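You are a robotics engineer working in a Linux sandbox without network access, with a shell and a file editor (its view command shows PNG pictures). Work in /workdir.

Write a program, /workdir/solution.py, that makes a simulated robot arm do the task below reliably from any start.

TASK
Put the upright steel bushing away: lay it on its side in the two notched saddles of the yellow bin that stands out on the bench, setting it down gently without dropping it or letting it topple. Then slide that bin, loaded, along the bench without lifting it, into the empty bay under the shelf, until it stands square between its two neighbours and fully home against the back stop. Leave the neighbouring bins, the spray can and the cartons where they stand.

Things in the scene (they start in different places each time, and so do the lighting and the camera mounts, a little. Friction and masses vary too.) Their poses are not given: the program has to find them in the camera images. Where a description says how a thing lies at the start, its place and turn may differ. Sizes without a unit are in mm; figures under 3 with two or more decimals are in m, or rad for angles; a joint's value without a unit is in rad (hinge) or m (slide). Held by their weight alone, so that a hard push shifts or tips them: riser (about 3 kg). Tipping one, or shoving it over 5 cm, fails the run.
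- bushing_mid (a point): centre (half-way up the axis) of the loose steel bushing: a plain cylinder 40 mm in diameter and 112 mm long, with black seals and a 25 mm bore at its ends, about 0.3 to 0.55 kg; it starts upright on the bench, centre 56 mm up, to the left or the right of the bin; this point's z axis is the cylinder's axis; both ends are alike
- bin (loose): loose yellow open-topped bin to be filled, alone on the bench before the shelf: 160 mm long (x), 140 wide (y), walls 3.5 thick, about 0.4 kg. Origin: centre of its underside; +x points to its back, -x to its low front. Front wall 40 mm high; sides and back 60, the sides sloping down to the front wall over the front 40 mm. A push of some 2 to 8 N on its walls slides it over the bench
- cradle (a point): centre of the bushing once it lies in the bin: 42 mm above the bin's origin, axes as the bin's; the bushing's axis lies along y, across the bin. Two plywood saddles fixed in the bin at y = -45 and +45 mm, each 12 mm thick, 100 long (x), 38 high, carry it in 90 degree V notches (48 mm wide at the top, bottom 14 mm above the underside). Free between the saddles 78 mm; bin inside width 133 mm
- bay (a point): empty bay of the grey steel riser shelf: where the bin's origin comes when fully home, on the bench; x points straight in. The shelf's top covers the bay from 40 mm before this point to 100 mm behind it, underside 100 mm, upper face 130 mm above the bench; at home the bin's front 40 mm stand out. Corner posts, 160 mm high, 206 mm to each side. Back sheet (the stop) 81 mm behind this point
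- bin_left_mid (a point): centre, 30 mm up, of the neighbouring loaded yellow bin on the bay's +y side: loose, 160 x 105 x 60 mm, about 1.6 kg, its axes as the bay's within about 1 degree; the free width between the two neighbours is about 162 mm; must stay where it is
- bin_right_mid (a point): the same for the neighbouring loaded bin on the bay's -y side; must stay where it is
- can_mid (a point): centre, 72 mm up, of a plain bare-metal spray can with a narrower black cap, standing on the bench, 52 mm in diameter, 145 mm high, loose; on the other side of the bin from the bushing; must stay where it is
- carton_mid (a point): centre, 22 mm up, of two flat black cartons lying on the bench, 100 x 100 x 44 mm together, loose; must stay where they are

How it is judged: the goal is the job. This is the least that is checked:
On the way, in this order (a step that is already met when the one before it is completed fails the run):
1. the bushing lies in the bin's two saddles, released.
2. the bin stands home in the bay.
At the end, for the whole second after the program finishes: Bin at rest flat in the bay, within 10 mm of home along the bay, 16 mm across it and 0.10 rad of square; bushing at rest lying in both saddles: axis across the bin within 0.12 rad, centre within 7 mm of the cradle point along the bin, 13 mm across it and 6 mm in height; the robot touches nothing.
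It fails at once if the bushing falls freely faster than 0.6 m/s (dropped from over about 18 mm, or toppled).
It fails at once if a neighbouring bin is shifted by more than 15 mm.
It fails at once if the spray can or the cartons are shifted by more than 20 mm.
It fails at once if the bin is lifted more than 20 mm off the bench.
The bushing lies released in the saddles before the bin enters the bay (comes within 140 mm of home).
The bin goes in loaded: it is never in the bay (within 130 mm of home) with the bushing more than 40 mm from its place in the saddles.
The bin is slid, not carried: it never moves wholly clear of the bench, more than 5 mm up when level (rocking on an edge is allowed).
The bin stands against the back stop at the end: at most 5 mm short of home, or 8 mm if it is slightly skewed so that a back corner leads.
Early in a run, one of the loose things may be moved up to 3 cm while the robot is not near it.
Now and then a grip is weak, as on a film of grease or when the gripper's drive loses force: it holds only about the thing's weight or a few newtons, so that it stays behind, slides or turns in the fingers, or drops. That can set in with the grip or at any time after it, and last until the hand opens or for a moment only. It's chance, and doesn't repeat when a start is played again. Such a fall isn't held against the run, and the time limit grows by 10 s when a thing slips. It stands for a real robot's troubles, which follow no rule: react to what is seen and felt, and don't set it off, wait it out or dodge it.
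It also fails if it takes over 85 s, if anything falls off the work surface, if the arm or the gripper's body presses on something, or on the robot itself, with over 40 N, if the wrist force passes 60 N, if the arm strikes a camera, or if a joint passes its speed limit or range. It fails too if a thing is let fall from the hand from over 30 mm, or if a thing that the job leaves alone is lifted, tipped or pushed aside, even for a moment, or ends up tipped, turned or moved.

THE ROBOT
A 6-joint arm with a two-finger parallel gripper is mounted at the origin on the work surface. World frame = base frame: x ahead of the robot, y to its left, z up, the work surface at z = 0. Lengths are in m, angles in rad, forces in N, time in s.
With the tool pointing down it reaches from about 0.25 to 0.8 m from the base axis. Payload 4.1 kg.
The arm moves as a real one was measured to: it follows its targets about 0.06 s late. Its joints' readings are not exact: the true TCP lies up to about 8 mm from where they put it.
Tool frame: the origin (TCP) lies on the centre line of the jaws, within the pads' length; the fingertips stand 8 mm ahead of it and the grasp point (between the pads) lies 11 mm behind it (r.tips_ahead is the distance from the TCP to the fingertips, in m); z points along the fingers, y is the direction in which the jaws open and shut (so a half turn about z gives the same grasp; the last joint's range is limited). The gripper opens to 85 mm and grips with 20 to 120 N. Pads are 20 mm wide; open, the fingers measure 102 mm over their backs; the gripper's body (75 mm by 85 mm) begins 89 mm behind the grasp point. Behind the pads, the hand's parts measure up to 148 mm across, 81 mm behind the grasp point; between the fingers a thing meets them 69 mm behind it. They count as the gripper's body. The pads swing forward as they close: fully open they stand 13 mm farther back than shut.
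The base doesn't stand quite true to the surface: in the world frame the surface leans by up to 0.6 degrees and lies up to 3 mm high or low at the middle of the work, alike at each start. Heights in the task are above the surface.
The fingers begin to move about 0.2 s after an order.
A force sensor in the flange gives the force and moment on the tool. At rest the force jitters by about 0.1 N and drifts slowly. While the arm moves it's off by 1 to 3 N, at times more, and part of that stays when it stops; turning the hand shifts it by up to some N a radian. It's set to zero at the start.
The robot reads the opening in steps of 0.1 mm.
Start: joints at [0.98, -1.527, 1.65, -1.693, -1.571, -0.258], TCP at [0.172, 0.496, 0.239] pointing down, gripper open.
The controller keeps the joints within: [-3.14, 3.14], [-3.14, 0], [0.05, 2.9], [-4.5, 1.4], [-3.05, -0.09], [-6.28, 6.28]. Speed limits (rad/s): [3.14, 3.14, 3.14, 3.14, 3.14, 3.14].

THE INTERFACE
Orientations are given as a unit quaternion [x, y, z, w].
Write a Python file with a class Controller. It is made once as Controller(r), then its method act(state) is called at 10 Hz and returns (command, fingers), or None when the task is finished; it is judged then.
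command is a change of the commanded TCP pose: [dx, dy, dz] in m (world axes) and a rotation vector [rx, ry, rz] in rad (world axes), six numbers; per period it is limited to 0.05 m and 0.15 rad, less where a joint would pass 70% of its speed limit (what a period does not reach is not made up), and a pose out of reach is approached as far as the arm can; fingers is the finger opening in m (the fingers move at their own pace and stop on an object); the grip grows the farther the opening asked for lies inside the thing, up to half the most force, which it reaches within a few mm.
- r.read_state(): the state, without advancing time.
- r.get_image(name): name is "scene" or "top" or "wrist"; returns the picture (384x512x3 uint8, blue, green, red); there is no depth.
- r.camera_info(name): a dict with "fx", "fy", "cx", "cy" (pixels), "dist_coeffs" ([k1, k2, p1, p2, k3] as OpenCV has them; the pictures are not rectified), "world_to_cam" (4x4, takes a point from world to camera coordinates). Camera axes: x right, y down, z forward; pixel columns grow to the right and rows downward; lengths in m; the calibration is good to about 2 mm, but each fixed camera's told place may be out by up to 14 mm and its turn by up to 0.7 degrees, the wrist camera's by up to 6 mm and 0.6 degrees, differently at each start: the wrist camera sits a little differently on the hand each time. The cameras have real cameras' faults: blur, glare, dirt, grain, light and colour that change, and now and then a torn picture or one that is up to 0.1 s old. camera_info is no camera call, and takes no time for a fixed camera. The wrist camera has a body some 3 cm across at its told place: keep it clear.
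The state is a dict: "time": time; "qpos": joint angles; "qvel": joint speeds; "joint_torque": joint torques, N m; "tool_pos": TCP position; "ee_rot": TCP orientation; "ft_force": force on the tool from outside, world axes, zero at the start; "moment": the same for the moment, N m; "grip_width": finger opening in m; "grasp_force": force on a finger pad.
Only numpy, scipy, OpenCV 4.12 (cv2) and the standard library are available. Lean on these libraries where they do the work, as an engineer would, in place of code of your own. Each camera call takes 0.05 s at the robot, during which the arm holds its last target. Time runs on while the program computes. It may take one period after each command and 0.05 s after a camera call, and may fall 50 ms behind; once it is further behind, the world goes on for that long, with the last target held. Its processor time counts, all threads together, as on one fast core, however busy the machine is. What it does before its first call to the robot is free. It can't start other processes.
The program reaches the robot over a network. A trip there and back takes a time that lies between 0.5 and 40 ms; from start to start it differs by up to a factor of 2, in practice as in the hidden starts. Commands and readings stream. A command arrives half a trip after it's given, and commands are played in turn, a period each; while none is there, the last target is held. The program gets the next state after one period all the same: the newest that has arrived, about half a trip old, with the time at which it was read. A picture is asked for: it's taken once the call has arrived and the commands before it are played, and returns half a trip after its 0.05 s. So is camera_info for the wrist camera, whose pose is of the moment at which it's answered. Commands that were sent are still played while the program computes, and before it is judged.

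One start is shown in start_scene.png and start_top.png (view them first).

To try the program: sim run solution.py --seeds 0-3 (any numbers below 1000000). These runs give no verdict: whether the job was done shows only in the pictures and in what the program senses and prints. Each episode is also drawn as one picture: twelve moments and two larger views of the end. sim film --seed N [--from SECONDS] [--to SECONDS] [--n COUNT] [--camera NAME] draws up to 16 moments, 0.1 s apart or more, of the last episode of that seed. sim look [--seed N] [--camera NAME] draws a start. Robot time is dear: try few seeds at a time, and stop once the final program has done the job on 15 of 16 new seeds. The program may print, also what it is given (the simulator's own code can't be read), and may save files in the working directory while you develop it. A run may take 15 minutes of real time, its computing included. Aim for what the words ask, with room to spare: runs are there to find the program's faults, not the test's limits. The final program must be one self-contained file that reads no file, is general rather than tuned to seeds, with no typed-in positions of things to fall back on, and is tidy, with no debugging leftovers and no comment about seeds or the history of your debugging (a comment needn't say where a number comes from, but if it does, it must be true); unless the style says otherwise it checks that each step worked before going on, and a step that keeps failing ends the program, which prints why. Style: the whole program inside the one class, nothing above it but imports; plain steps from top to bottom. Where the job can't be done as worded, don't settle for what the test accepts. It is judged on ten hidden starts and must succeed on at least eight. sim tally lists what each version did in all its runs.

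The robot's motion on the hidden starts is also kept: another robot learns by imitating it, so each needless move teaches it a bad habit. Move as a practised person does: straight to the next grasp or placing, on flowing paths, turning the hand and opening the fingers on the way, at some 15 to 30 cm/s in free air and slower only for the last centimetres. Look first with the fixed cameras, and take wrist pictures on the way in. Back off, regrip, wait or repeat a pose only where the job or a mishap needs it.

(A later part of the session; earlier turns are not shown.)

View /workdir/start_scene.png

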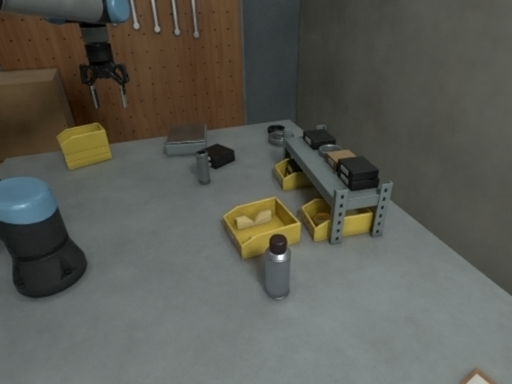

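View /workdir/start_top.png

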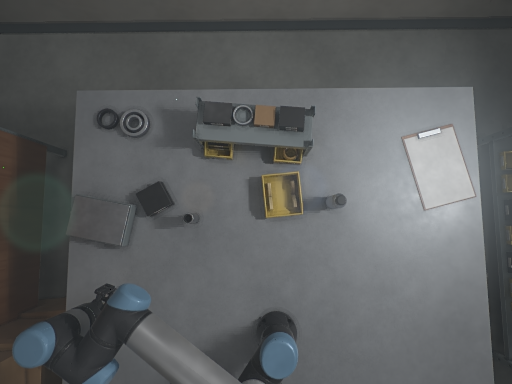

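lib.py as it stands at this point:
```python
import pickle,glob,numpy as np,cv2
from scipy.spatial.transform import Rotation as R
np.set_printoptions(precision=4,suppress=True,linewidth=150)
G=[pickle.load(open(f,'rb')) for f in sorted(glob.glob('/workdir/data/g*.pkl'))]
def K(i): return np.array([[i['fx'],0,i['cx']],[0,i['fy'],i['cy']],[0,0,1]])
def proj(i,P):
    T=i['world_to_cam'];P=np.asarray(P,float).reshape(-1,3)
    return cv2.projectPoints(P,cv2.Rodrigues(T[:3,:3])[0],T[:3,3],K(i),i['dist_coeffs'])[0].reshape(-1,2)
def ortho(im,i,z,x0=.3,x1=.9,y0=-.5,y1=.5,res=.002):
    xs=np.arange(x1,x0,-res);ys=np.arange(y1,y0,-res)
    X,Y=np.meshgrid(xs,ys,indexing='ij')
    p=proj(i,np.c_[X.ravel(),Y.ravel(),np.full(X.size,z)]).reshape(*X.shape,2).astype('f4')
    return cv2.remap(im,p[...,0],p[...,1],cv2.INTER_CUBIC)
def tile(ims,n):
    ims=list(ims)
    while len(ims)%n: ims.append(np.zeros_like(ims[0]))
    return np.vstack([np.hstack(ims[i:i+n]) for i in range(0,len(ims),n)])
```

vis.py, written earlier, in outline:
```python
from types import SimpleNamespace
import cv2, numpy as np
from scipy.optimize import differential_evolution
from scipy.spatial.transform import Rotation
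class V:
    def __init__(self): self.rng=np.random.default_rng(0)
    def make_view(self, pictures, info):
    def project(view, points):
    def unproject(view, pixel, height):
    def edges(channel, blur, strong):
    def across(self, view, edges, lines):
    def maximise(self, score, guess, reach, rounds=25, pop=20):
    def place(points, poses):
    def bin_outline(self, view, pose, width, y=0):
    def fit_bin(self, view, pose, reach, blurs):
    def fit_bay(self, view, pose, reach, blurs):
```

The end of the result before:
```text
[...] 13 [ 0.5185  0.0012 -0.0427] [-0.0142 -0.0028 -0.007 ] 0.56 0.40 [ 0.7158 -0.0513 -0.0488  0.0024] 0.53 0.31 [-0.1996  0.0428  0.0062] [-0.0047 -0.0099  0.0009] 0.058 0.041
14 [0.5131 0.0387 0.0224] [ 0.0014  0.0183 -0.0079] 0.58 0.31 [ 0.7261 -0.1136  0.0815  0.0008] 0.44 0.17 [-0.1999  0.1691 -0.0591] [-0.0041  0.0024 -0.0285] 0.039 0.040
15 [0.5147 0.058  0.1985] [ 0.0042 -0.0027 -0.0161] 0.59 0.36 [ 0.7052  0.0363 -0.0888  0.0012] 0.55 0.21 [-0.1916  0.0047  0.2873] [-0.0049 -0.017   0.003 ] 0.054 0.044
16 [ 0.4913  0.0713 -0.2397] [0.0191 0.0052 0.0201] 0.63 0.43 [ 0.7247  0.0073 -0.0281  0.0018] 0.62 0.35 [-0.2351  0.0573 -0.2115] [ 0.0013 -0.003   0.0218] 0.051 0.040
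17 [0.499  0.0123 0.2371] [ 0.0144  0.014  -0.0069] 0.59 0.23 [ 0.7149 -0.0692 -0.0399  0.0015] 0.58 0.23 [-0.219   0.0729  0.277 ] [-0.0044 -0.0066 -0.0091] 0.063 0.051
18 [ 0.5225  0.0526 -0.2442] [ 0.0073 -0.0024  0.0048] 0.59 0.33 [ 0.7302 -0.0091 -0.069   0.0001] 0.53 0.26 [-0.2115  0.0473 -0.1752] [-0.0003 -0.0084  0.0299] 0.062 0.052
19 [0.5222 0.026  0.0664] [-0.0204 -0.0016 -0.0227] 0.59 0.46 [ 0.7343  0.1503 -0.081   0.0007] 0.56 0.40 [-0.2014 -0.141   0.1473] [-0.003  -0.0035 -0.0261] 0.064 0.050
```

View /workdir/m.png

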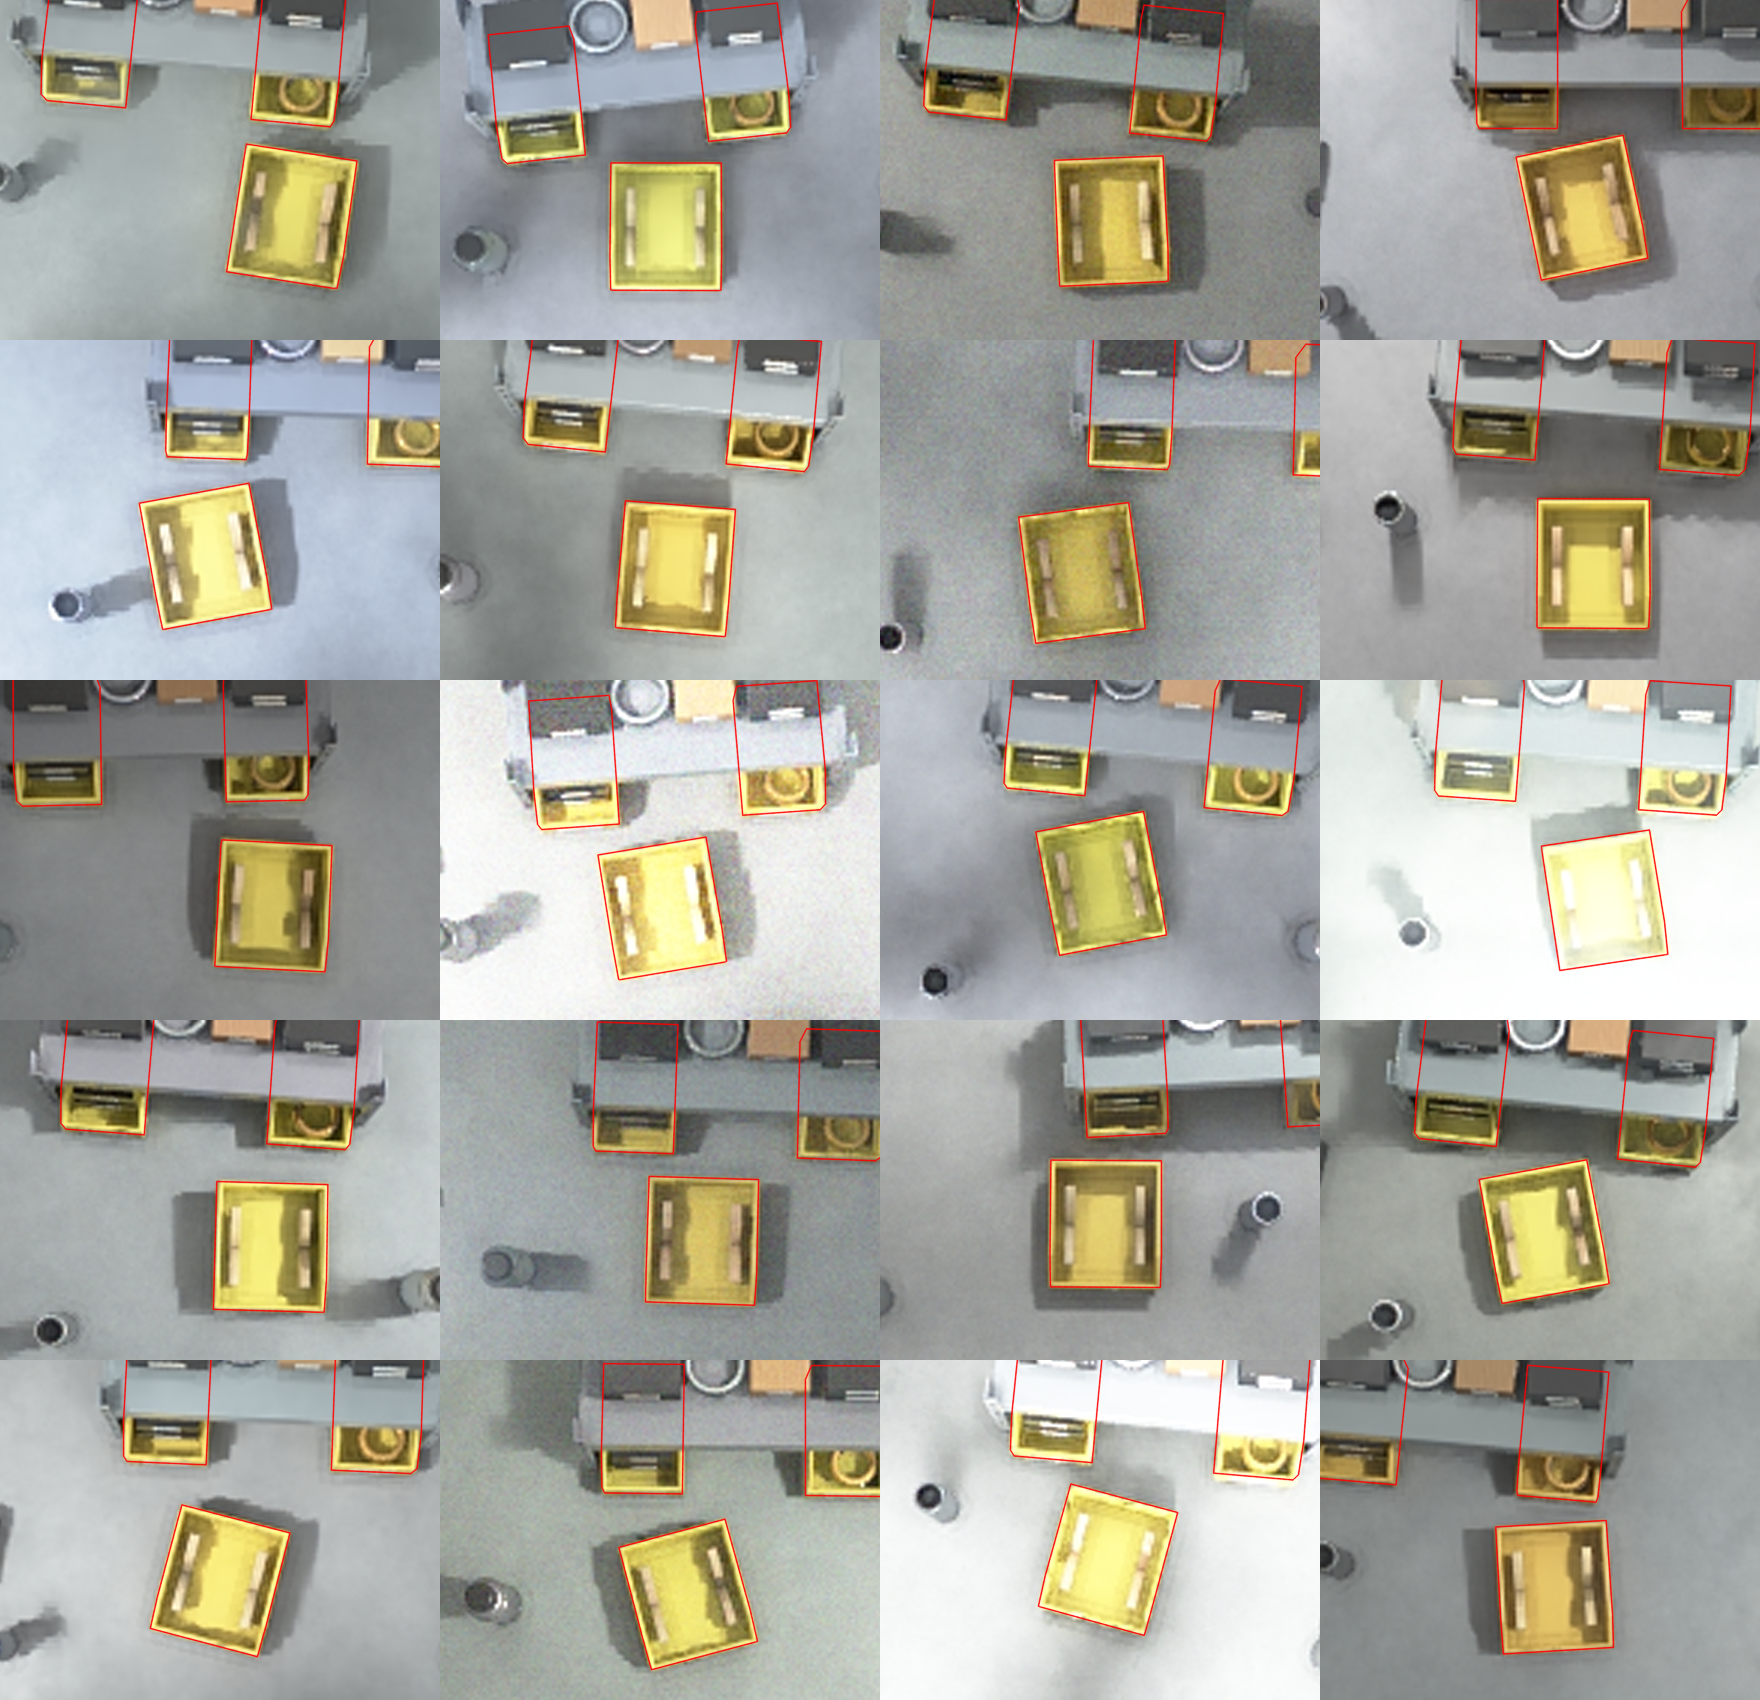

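```bash
cd /workdir; cat >> vis.py <<'E'
    @staticmethod
    def unit(v):
        return v / np.linalg.norm(v, axis=-1, keepdims=True)
    def cylinder_lines(self, view, centres, axes, radius, length):
        sight = view.eye - centres
        axes = axes * np.where(np.sum(axes * sight, axis=-1, keepdims=True) < 0, -1, 1)
        side = self.unit(np.cross(axes, sight))
        front = np.cross(side, axes)
        lean = np.arcsin(np.minimum(radius / np.sum(sight * front, axis=-1, keepdims=True), 1))
        c, a, s, f = (v[:, None] for v in (centres, axes, side, front))
        def arc(r, h, angles):
            return c + h * a + r * (np.cos(angles)[..., None] * s + np.sin(angles)[..., None] * f)
        run = np.linspace(-length / 2, length / 2, 13)[:, None] * a
        return SimpleNamespace(arc=arc, flanks=[arc(radius, 0, lean) + run, arc(radius, 0, np.pi - lean) - run])
    def cyl_parts(self, view, e, centres, axes, radius, length, dark, darkh):
        L=self.cylinder_lines(view,centres,axes,radius,length)
        half=np.linspace(0,np.pi,9); full=np.linspace(0,2*np.pi,17)
        lines=L.flanks+[L.arc(radius,-length/2,half),L.arc(radius,length/2,half+np.pi),L.arc(dark,darkh,full)]
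        return lines,[self.across(view,e,l) for l in lines]
    def cyl_score(self,view,e,centres,axes,radius=.02,length=.112,dark=.0145,darkh=.056):
        _,(a,b,c,d,r)=self.cyl_parts(view,e,centres,axes,radius,length,dark,darkh)
        return (abs(a.mean(1))+abs(b.mean(1))+.5*abs(c.mean(1))+.5*abs(d.mean(1))+2*r.mean(1))/5
E
cat > t2.py <<'E'
from lib import *
from vis import V
import time
cv2.setNumThreads(1)
v=V();ims=[]
up=np.array([[0,0,1.]])
for k,g in enumerate(G):
    top=v.make_view(g['top'],g['top_i']);sc=v.make_view(g['scene'],g['scene_i'])
    xs,ys=np.arange(.3,.9,.004),np.arange(-.35,.35,.004)
    grid=np.stack(np.meshgrid(xs,ys,[.04],indexing='ij'),-1)[:,:,0]
    m=cv2.remap(top.yellow,v.project(top,grid),None,1)
    m=cv2.blur(m,(38,34)); i,j=np.unravel_index(m.argmax(),m.shape)
    b,q=v.fit_bin(top,np.array([xs[i],ys[j],0,0]),[.03,.03,.5,0],(2.5,1))
    b2,q2=v.fit_bin(sc,b,[.04,.06,.05,0],(2.5,1))
    sc.eye=sc.eye+np.r_[(b-b2)[:2],0]
    t0=time.process_time()
    et,es=v.edges(top.grey,.8,8),v.edges(sc.grey,.9,8)
    spots=cv2.GaussianBlur(top.grey,(0,0),4)-cv2.GaussianBlur(top.grey,(0,0),2.5)
    s=''
    for side in (1,-1):
        xs,ys=np.arange(b[0]-.2,b[0]+.13,.003),b[1]+side*np.arange(.11,.5,.003)
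        grid=np.stack(np.meshgrid(xs,ys,[.112],indexing='ij'),-1)[:,:,0]
        m=cv2.remap(spots,v.project(top,grid),None,1)
        pk=np.argwhere(m==cv2.dilate(m,np.ones((9,9))));pk=pk[np.argsort(-m[tuple(pk.T)])][:3]
        best=[]
        for i,j in pk:
            px=v.project(top,grid[i,j]);r=[]
            for h,kw in((.112,{}),(.14,dict(radius=.026,length=.112,dark=.0165,darkh=.08))):
                c=v.unproject(top,px,h);c[2]=.056
                def sco(p):
                    z=np.zeros((len(p),1))
                    return v.cyl_score(top,et,c+np.c_[p[:,:2],z],up,**kw)+v.cyl_score(sc,es,c+np.c_[p[:,2:],z],up,**kw)
                p,q=v.maximise(sco,np.zeros(4),[.005,.005,.012,.015],10,15)
                r.append((q,c,p))
            s+=' %.1f:%.2f/%.2f'%(m[i,j],r[0][0],r[1][0]);best.append(r[0])
        q,c,p=max(best,key=lambda a:a[0]);s+=str(c[:2].round(2))+str((p[2:]-p[:2]).round(3))+' |'
        for vw,e,o,Z in((top,et,p[:2],4),(sc,es,p[2:],2)):
            cc=(c+np.r_[o,0])[None]
            lines,_=v.cyl_parts(vw,e,cc,up,.02,.112,.0145,.056)
            im=cv2.resize(vw.picture.astype('u1'),None,fx=Z,fy=Z,interpolation=2)
            for l in lines: cv2.polylines(im,[((v.project(vw,l[0])*Z+Z/2-.5)*16).astype('i4')],False,(0,0,255),1,16,4)
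            ims.append(cv2.getRectSubPix(im,(150,170),tuple(map(float,v.project(vw,cc)[0]*Z))))
    print(k,s,'%.2f'%(time.process_time()-t0))
cv2.imwrite('m.png',tile(ims,12))
E
python3 t2.py
```

View /workdir/m.png

```text
0  7.0:0.40/0.31 3.3:0.32/0.19 3.1:0.14/0.09[0.57 0.31][-0.015 -0.01 ] | 4.2:0.25/0.30 2.7:0.03/0.06 2.6:0.03/0.05[ 0.47 -0.34][-0.002  0.008] | 0.25
1  5.7:0.07/0.07 5.3:0.31/0.26 5.3:0.42/0.08[0.48 0.29][-0.007 -0.01 ] | 7.3:0.39/0.30 4.1:0.27/0.17 2.7:0.09/0.11[ 0.55 -0.26][0.015 0.006] | 0.23
2  8.4:0.13/0.38 6.4:0.19/0.13 6.3:0.19/0.09[0.6  0.35][ 0.009 -0.009] | 12.0:0.39/0.34 3.0:0.11/0.11 2.6:0.00/0.01[ 0.56 -0.26][0.01  0.008] | 0.25
3  13.2:0.25/0.26 7.1:0.24/0.11 6.8:0.32/0.20[0.64 0.13][-0.007  0.016] | 6.5:0.26/0.38 5.3:0.20/0.20 3.1:0.17/0.16[ 0.41 -0.28][-0.009 -0.01 ] | 0.29
4  8.1:0.44/0.35 4.1:0.19/0.02 3.4:0.14/0.14[0.45 0.22][0.001 0.02 ] | 5.0:0.15/0.09 4.8:0.28/0.34 3.5:0.20/0.24[ 0.49 -0.28][-0.01  -0.014] | 0.26
5  7.7:0.44/0.05 4.9:0.21/0.17 4.9:0.17/0.24[0.49 0.33][-0.017 -0.018] | 10.5:0.15/0.21 3.8:0.20/0.20 3.1:0.07/0.07[ 0.63 -0.11][0.007 0.01 ] | 0.24
6  13.5:0.29/0.18 5.3:0.17/0.08 4.9:0.24/0.21[0.41 0.28][ 0.001 -0.009] | 5.4:0.17/0.16 2.0:0.21/0.17 1.8:0.16/0.11[ 0.63 -0.29][-0.003  0.   ] | 0.24
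7  13.6:0.31/0.29 5.0:0.05/0.11 5.0:0.11/0.08[0.57 0.24][-0.001 -0.01 ] | 6.0:0.22/0.26 4.4:0.20/0.23 3.0:-0.02/0.01[ 0.46 -0.35][-0.012 -0.009] | 0.26
8  6.2:0.14/0.12 3.9:0.20/0.10 3.3:0.19/0.26[0.61 0.34][-0.005  0.004] | 13.9:0.22/0.23 4.0:0.06/0.02 3.1:0.10/0.01[ 0.47 -0.43][-0.011 -0.002] | 0.26
9  6.0:0.33/0.22 4.0:0.16/0.17 3.6:0.44/0.28[0.49 0.31][-0.011 -0.003] | 8.9:0.34/0.21 3.7:0.15/0.10 3.6:0.07/0.05[ 0.54 -0.34][0.006 0.008] | 0.27
10  10.9:0.37/0.28 5.8:0.10/0.08 5.3:0.16/0.08[0.38 0.23][-0.001 -0.017] | 6.0:0.17/0.19 3.8:0.21/0.26 3.3:0.19/0.16[ 0.45 -0.26][-0.006  0.011] | 0.25
11  6.0:0.26/0.18 2.9:0.15/0.08 2.8:0.15/0.11[0.46 0.21][0.015 0.011] | 4.3:0.26/0.06 4.2:0.16/0.13 1.3:0.12/0.10[ 0.52 -0.36][-0.016  0.005] | 0.24
12  11.6:0.26/0.32 5.1:0.17/0.06 5.0:0.18/0.07[0.4  0.24][-0.002  0.02 ] | 5.6:0.34/0.30 4.1:0.26/0.31 4.0:0.25/0.28[ 0.44 -0.22][ 0.003 -0.01 ] | 0.27
13  4.7:0.21/0.12 4.6:0.20/0.14 4.3:0.17/0.07[0.57 0.34][0.003 0.01 ] | 8.2:0.47/0.21 4.5:0.14/0.10 3.0:0.21/0.20[ 0.47 -0.38][-0.01  -0.006] | 0.27
14  5.1:0.45/0.12 4.7:0.17/0.10 4.3:0.17/0.13[0.41 0.35][-0.011 -0.012] | 7.6:0.43/0.32 3.4:0.22/0.23 2.5:0.25/0.18[ 0.53 -0.16][0.008 0.005] | 0.26
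15  8.4:0.39/0.36 4.0:0.19/0.03 3.6:0.16/0.15[0.4  0.25][ 0.001 -0.01 ] | 6.4:0.34/0.24 5.1:0.29/0.26 4.7:0.13/0.14[ 0.64 -0.14][ 0.005 -0.016] | 0.24
16  7.9:0.34/0.26 7.2:0.21/0.07 6.4:0.09/0.11[0.4  0.36][-0.012 -0.02 ] | 3.4:0.25/0.34 2.1:0.29/0.26 1.7:0.18/0.17[ 0.55 -0.04][-0.003 -0.011] | 0.25
17  6.1:0.27/0.14 4.7:0.17/0.09 4.6:0.10/0.09[0.5  0.27][-0.013 -0.014] | 7.2:0.24/0.30 6.4:0.18/0.14 5.6:0.06/0.05[ 0.58 -0.41][0.001 0.02 ] | 0.26
18  12.0:0.37/0.22 5.0:0.16/0.09 4.7:0.10/0.10[0.59 0.27][ 0.001 -0.01 ] | 6.3:0.05/0.05 5.4:0.13/0.14 4.6:0.23/0.16[ 0.41 -0.25][-0.016 -0.016] | 0.27
19  8.4:0.47/0.34 4.3:0.21/0.21 3.9:0.31/0.18[0.55 0.31][-0.002 -0.01 ] | 6.2:0.16/0.14 3.6:0.28/0.17 3.5:0.05/0.02[ 0.44 -0.27][ 0.007 -0.01 ] | 0.25
```

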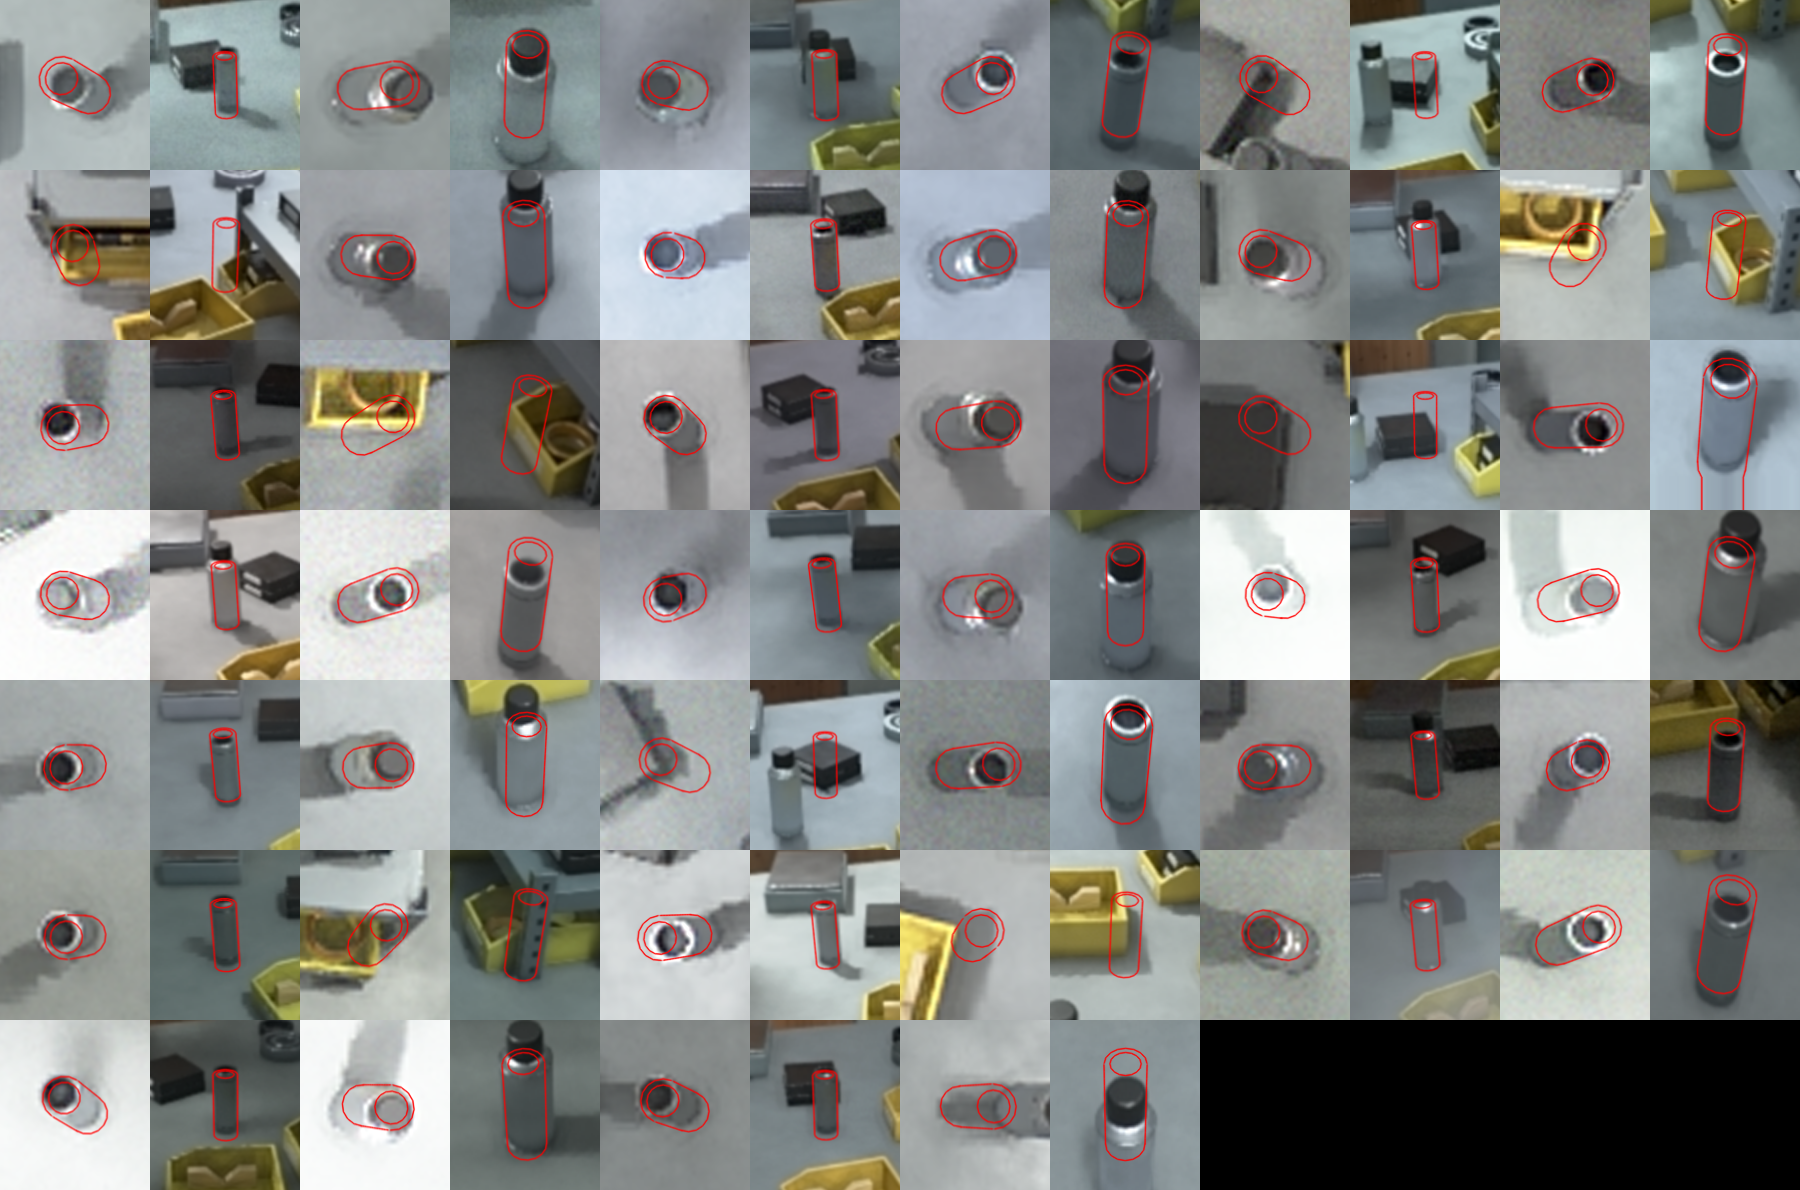

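```bash
cd /workdir; sed -i 's/+2\*r.mean/-2*r.mean/' vis.py; python3 t2.py
```

View /workdir/m.png

```text
0  7.0:1.00/0.64 3.3:0.40/0.38 3.1:0.48/0.52[0.57 0.31][-0.     0.016] | 4.2:0.53/0.57 2.7:0.19/0.21 2.6:0.15/0.14[ 0.47 -0.34][-0.004 -0.004] | 0.25
1  5.7:0.37/0.35 5.3:0.60/0.50 5.3:0.61/0.71[0.48 0.29][-0.001  0.016] | 7.3:1.01/0.60 4.1:0.37/0.50 2.7:0.34/0.34[ 0.55 -0.26][-0.003 -0.012] | 0.24
2  8.4:0.77/0.58 6.4:0.44/0.35 6.3:0.41/0.33[0.54 0.38][-0.007  0.012] | 12.0:1.19/0.62 3.0:0.41/0.41 2.6:0.14/0.14[ 0.56 -0.26][-0.003 -0.008] | 0.25
3  13.2:1.05/0.72 7.1:0.48/0.39 6.8:0.67/0.53[0.39 0.33][ 0.001 -0.011] | 6.5:0.77/0.99 5.3:0.39/0.41 3.1:0.45/0.43[ 0.41 -0.28][-0.004  0.017] | 0.26
4  8.1:1.16/0.65 4.1:0.30/0.26 3.4:0.35/0.33[0.45 0.22][-0.006 -0.003] | 5.0:0.52/0.44 4.8:0.78/0.87 3.5:0.51/0.39[ 0.49 -0.28][0.003 0.009] | 0.24
5  7.7:0.67/0.84 4.9:0.42/0.30 4.9:0.55/0.51[0.49 0.33][-0.008  0.013] | 10.5:1.09/0.55 3.8:0.25/0.20 3.1:0.35/0.31[ 0.5  -0.32][ 0.002 -0.013] | 0.22
6  13.5:1.04/0.56 5.3:0.31/0.27 4.9:0.38/0.47[0.41 0.28][-0.005  0.002] | 5.4:0.64/0.62 2.0:0.29/0.27 1.8:0.38/0.23[ 0.47 -0.3 ][-0.003 -0.006] | 0.22
7  13.6:1.11/0.65 5.0:0.30/0.32 5.0:0.33/0.28[0.57 0.24][0.006 0.002] | 6.0:0.70/0.68 4.4:0.36/0.36 3.0:0.14/0.13[ 0.46 -0.35][-0.003  0.004] | 0.23
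8  6.2:0.67/0.61 3.9:0.38/0.29 3.3:0.34/0.39[0.45 0.33][-0.003 -0.003] | 13.9:1.08/0.62 4.0:0.30/0.27 3.1:0.31/0.24[ 0.47 -0.43][-0.003  0.001] | 0.24
9  6.0:0.62/0.47 4.0:0.47/0.29 3.6:0.49/0.81[0.65 0.18][ 0.008 -0.01 ] | 8.9:1.12/0.51 3.7:0.50/0.37 3.6:0.37/0.32[ 0.54 -0.34][ 0.    -0.018] | 0.26
10  10.9:1.17/0.59 5.8:0.41/0.37 5.3:0.38/0.33[0.38 0.23][-0.004  0.004] | 6.0:0.35/0.37 3.8:0.58/0.55 3.3:0.55/0.43[ 0.45 -0.26][ 0.002 -0.014] | 0.23
11  6.0:0.90/0.57 2.9:0.36/0.25 2.8:0.32/0.26[0.46 0.21][-0.    -0.004] | 4.3:0.55/0.62 4.2:0.30/0.30 1.3:0.27/0.18[ 0.52 -0.36][-0.009  0.013] | 0.25
12  11.6:1.07/0.60 5.1:0.34/0.29 5.0:0.36/0.31[0.4  0.24][-0.006 -0.007] | 5.6:0.69/0.79 4.1:0.48/0.51 4.0:0.44/0.50[ 0.44 -0.22][-0.001  0.003] | 0.24
13  4.7:0.52/0.30 4.6:0.41/0.35 4.3:0.35/0.32[0.57 0.34][-0.003 -0.014] | 8.2:1.13/0.61 4.5:0.50/0.40 3.0:0.53/0.43[ 0.47 -0.38][-0.002 -0.004] | 0.24
14  5.1:0.59/0.76 4.7:0.32/0.30 4.3:0.25/0.29[0.41 0.35][-0.01   0.011] | 7.6:1.11/0.70 3.4:0.49/0.48 2.5:0.33/0.35[ 0.53 -0.16][-0.005 -0.013] | 0.24
15  8.4:0.95/0.64 4.0:0.30/0.26 3.6:0.26/0.26[0.4  0.25][-0.001  0.001] | 6.4:0.55/0.51 5.1:0.64/0.58 4.7:0.44/0.39[ 0.44 -0.3 ][-0.004 -0.003] | 0.24
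16  7.9:0.95/0.61 7.2:0.39/0.37 6.4:0.35/0.32[0.4  0.36][-0.007  0.003] | 3.4:0.65/0.63 2.1:0.38/0.39 1.7:0.38/0.27[ 0.41 -0.25][-0.009 -0.001] | 0.22
17  6.1:0.54/0.60 4.7:0.35/0.30 4.6:0.34/0.31[0.5  0.27][-0.011 -0.   ] | 7.2:1.01/0.59 6.4:0.35/0.31 5.6:0.40/0.30[ 0.58 -0.41][-0.007 -0.005] | 0.24
18  12.0:1.15/0.70 5.0:0.35/0.27 4.7:0.31/0.25[0.59 0.27][0.003 0.007] | 6.3:0.54/0.45 5.4:0.32/0.35 4.6:0.70/0.63[ 0.41 -0.25][-0.006 -0.003] | 0.23
19  8.4:1.01/0.64 4.3:0.32/0.41 3.9:0.42/0.39[0.55 0.31][0.002 0.005] | 6.2:0.54/0.55 3.6:0.44/0.37 3.5:0.25/0.23[ 0.43 -0.33][ 0.003 -0.017] | 0.20
```

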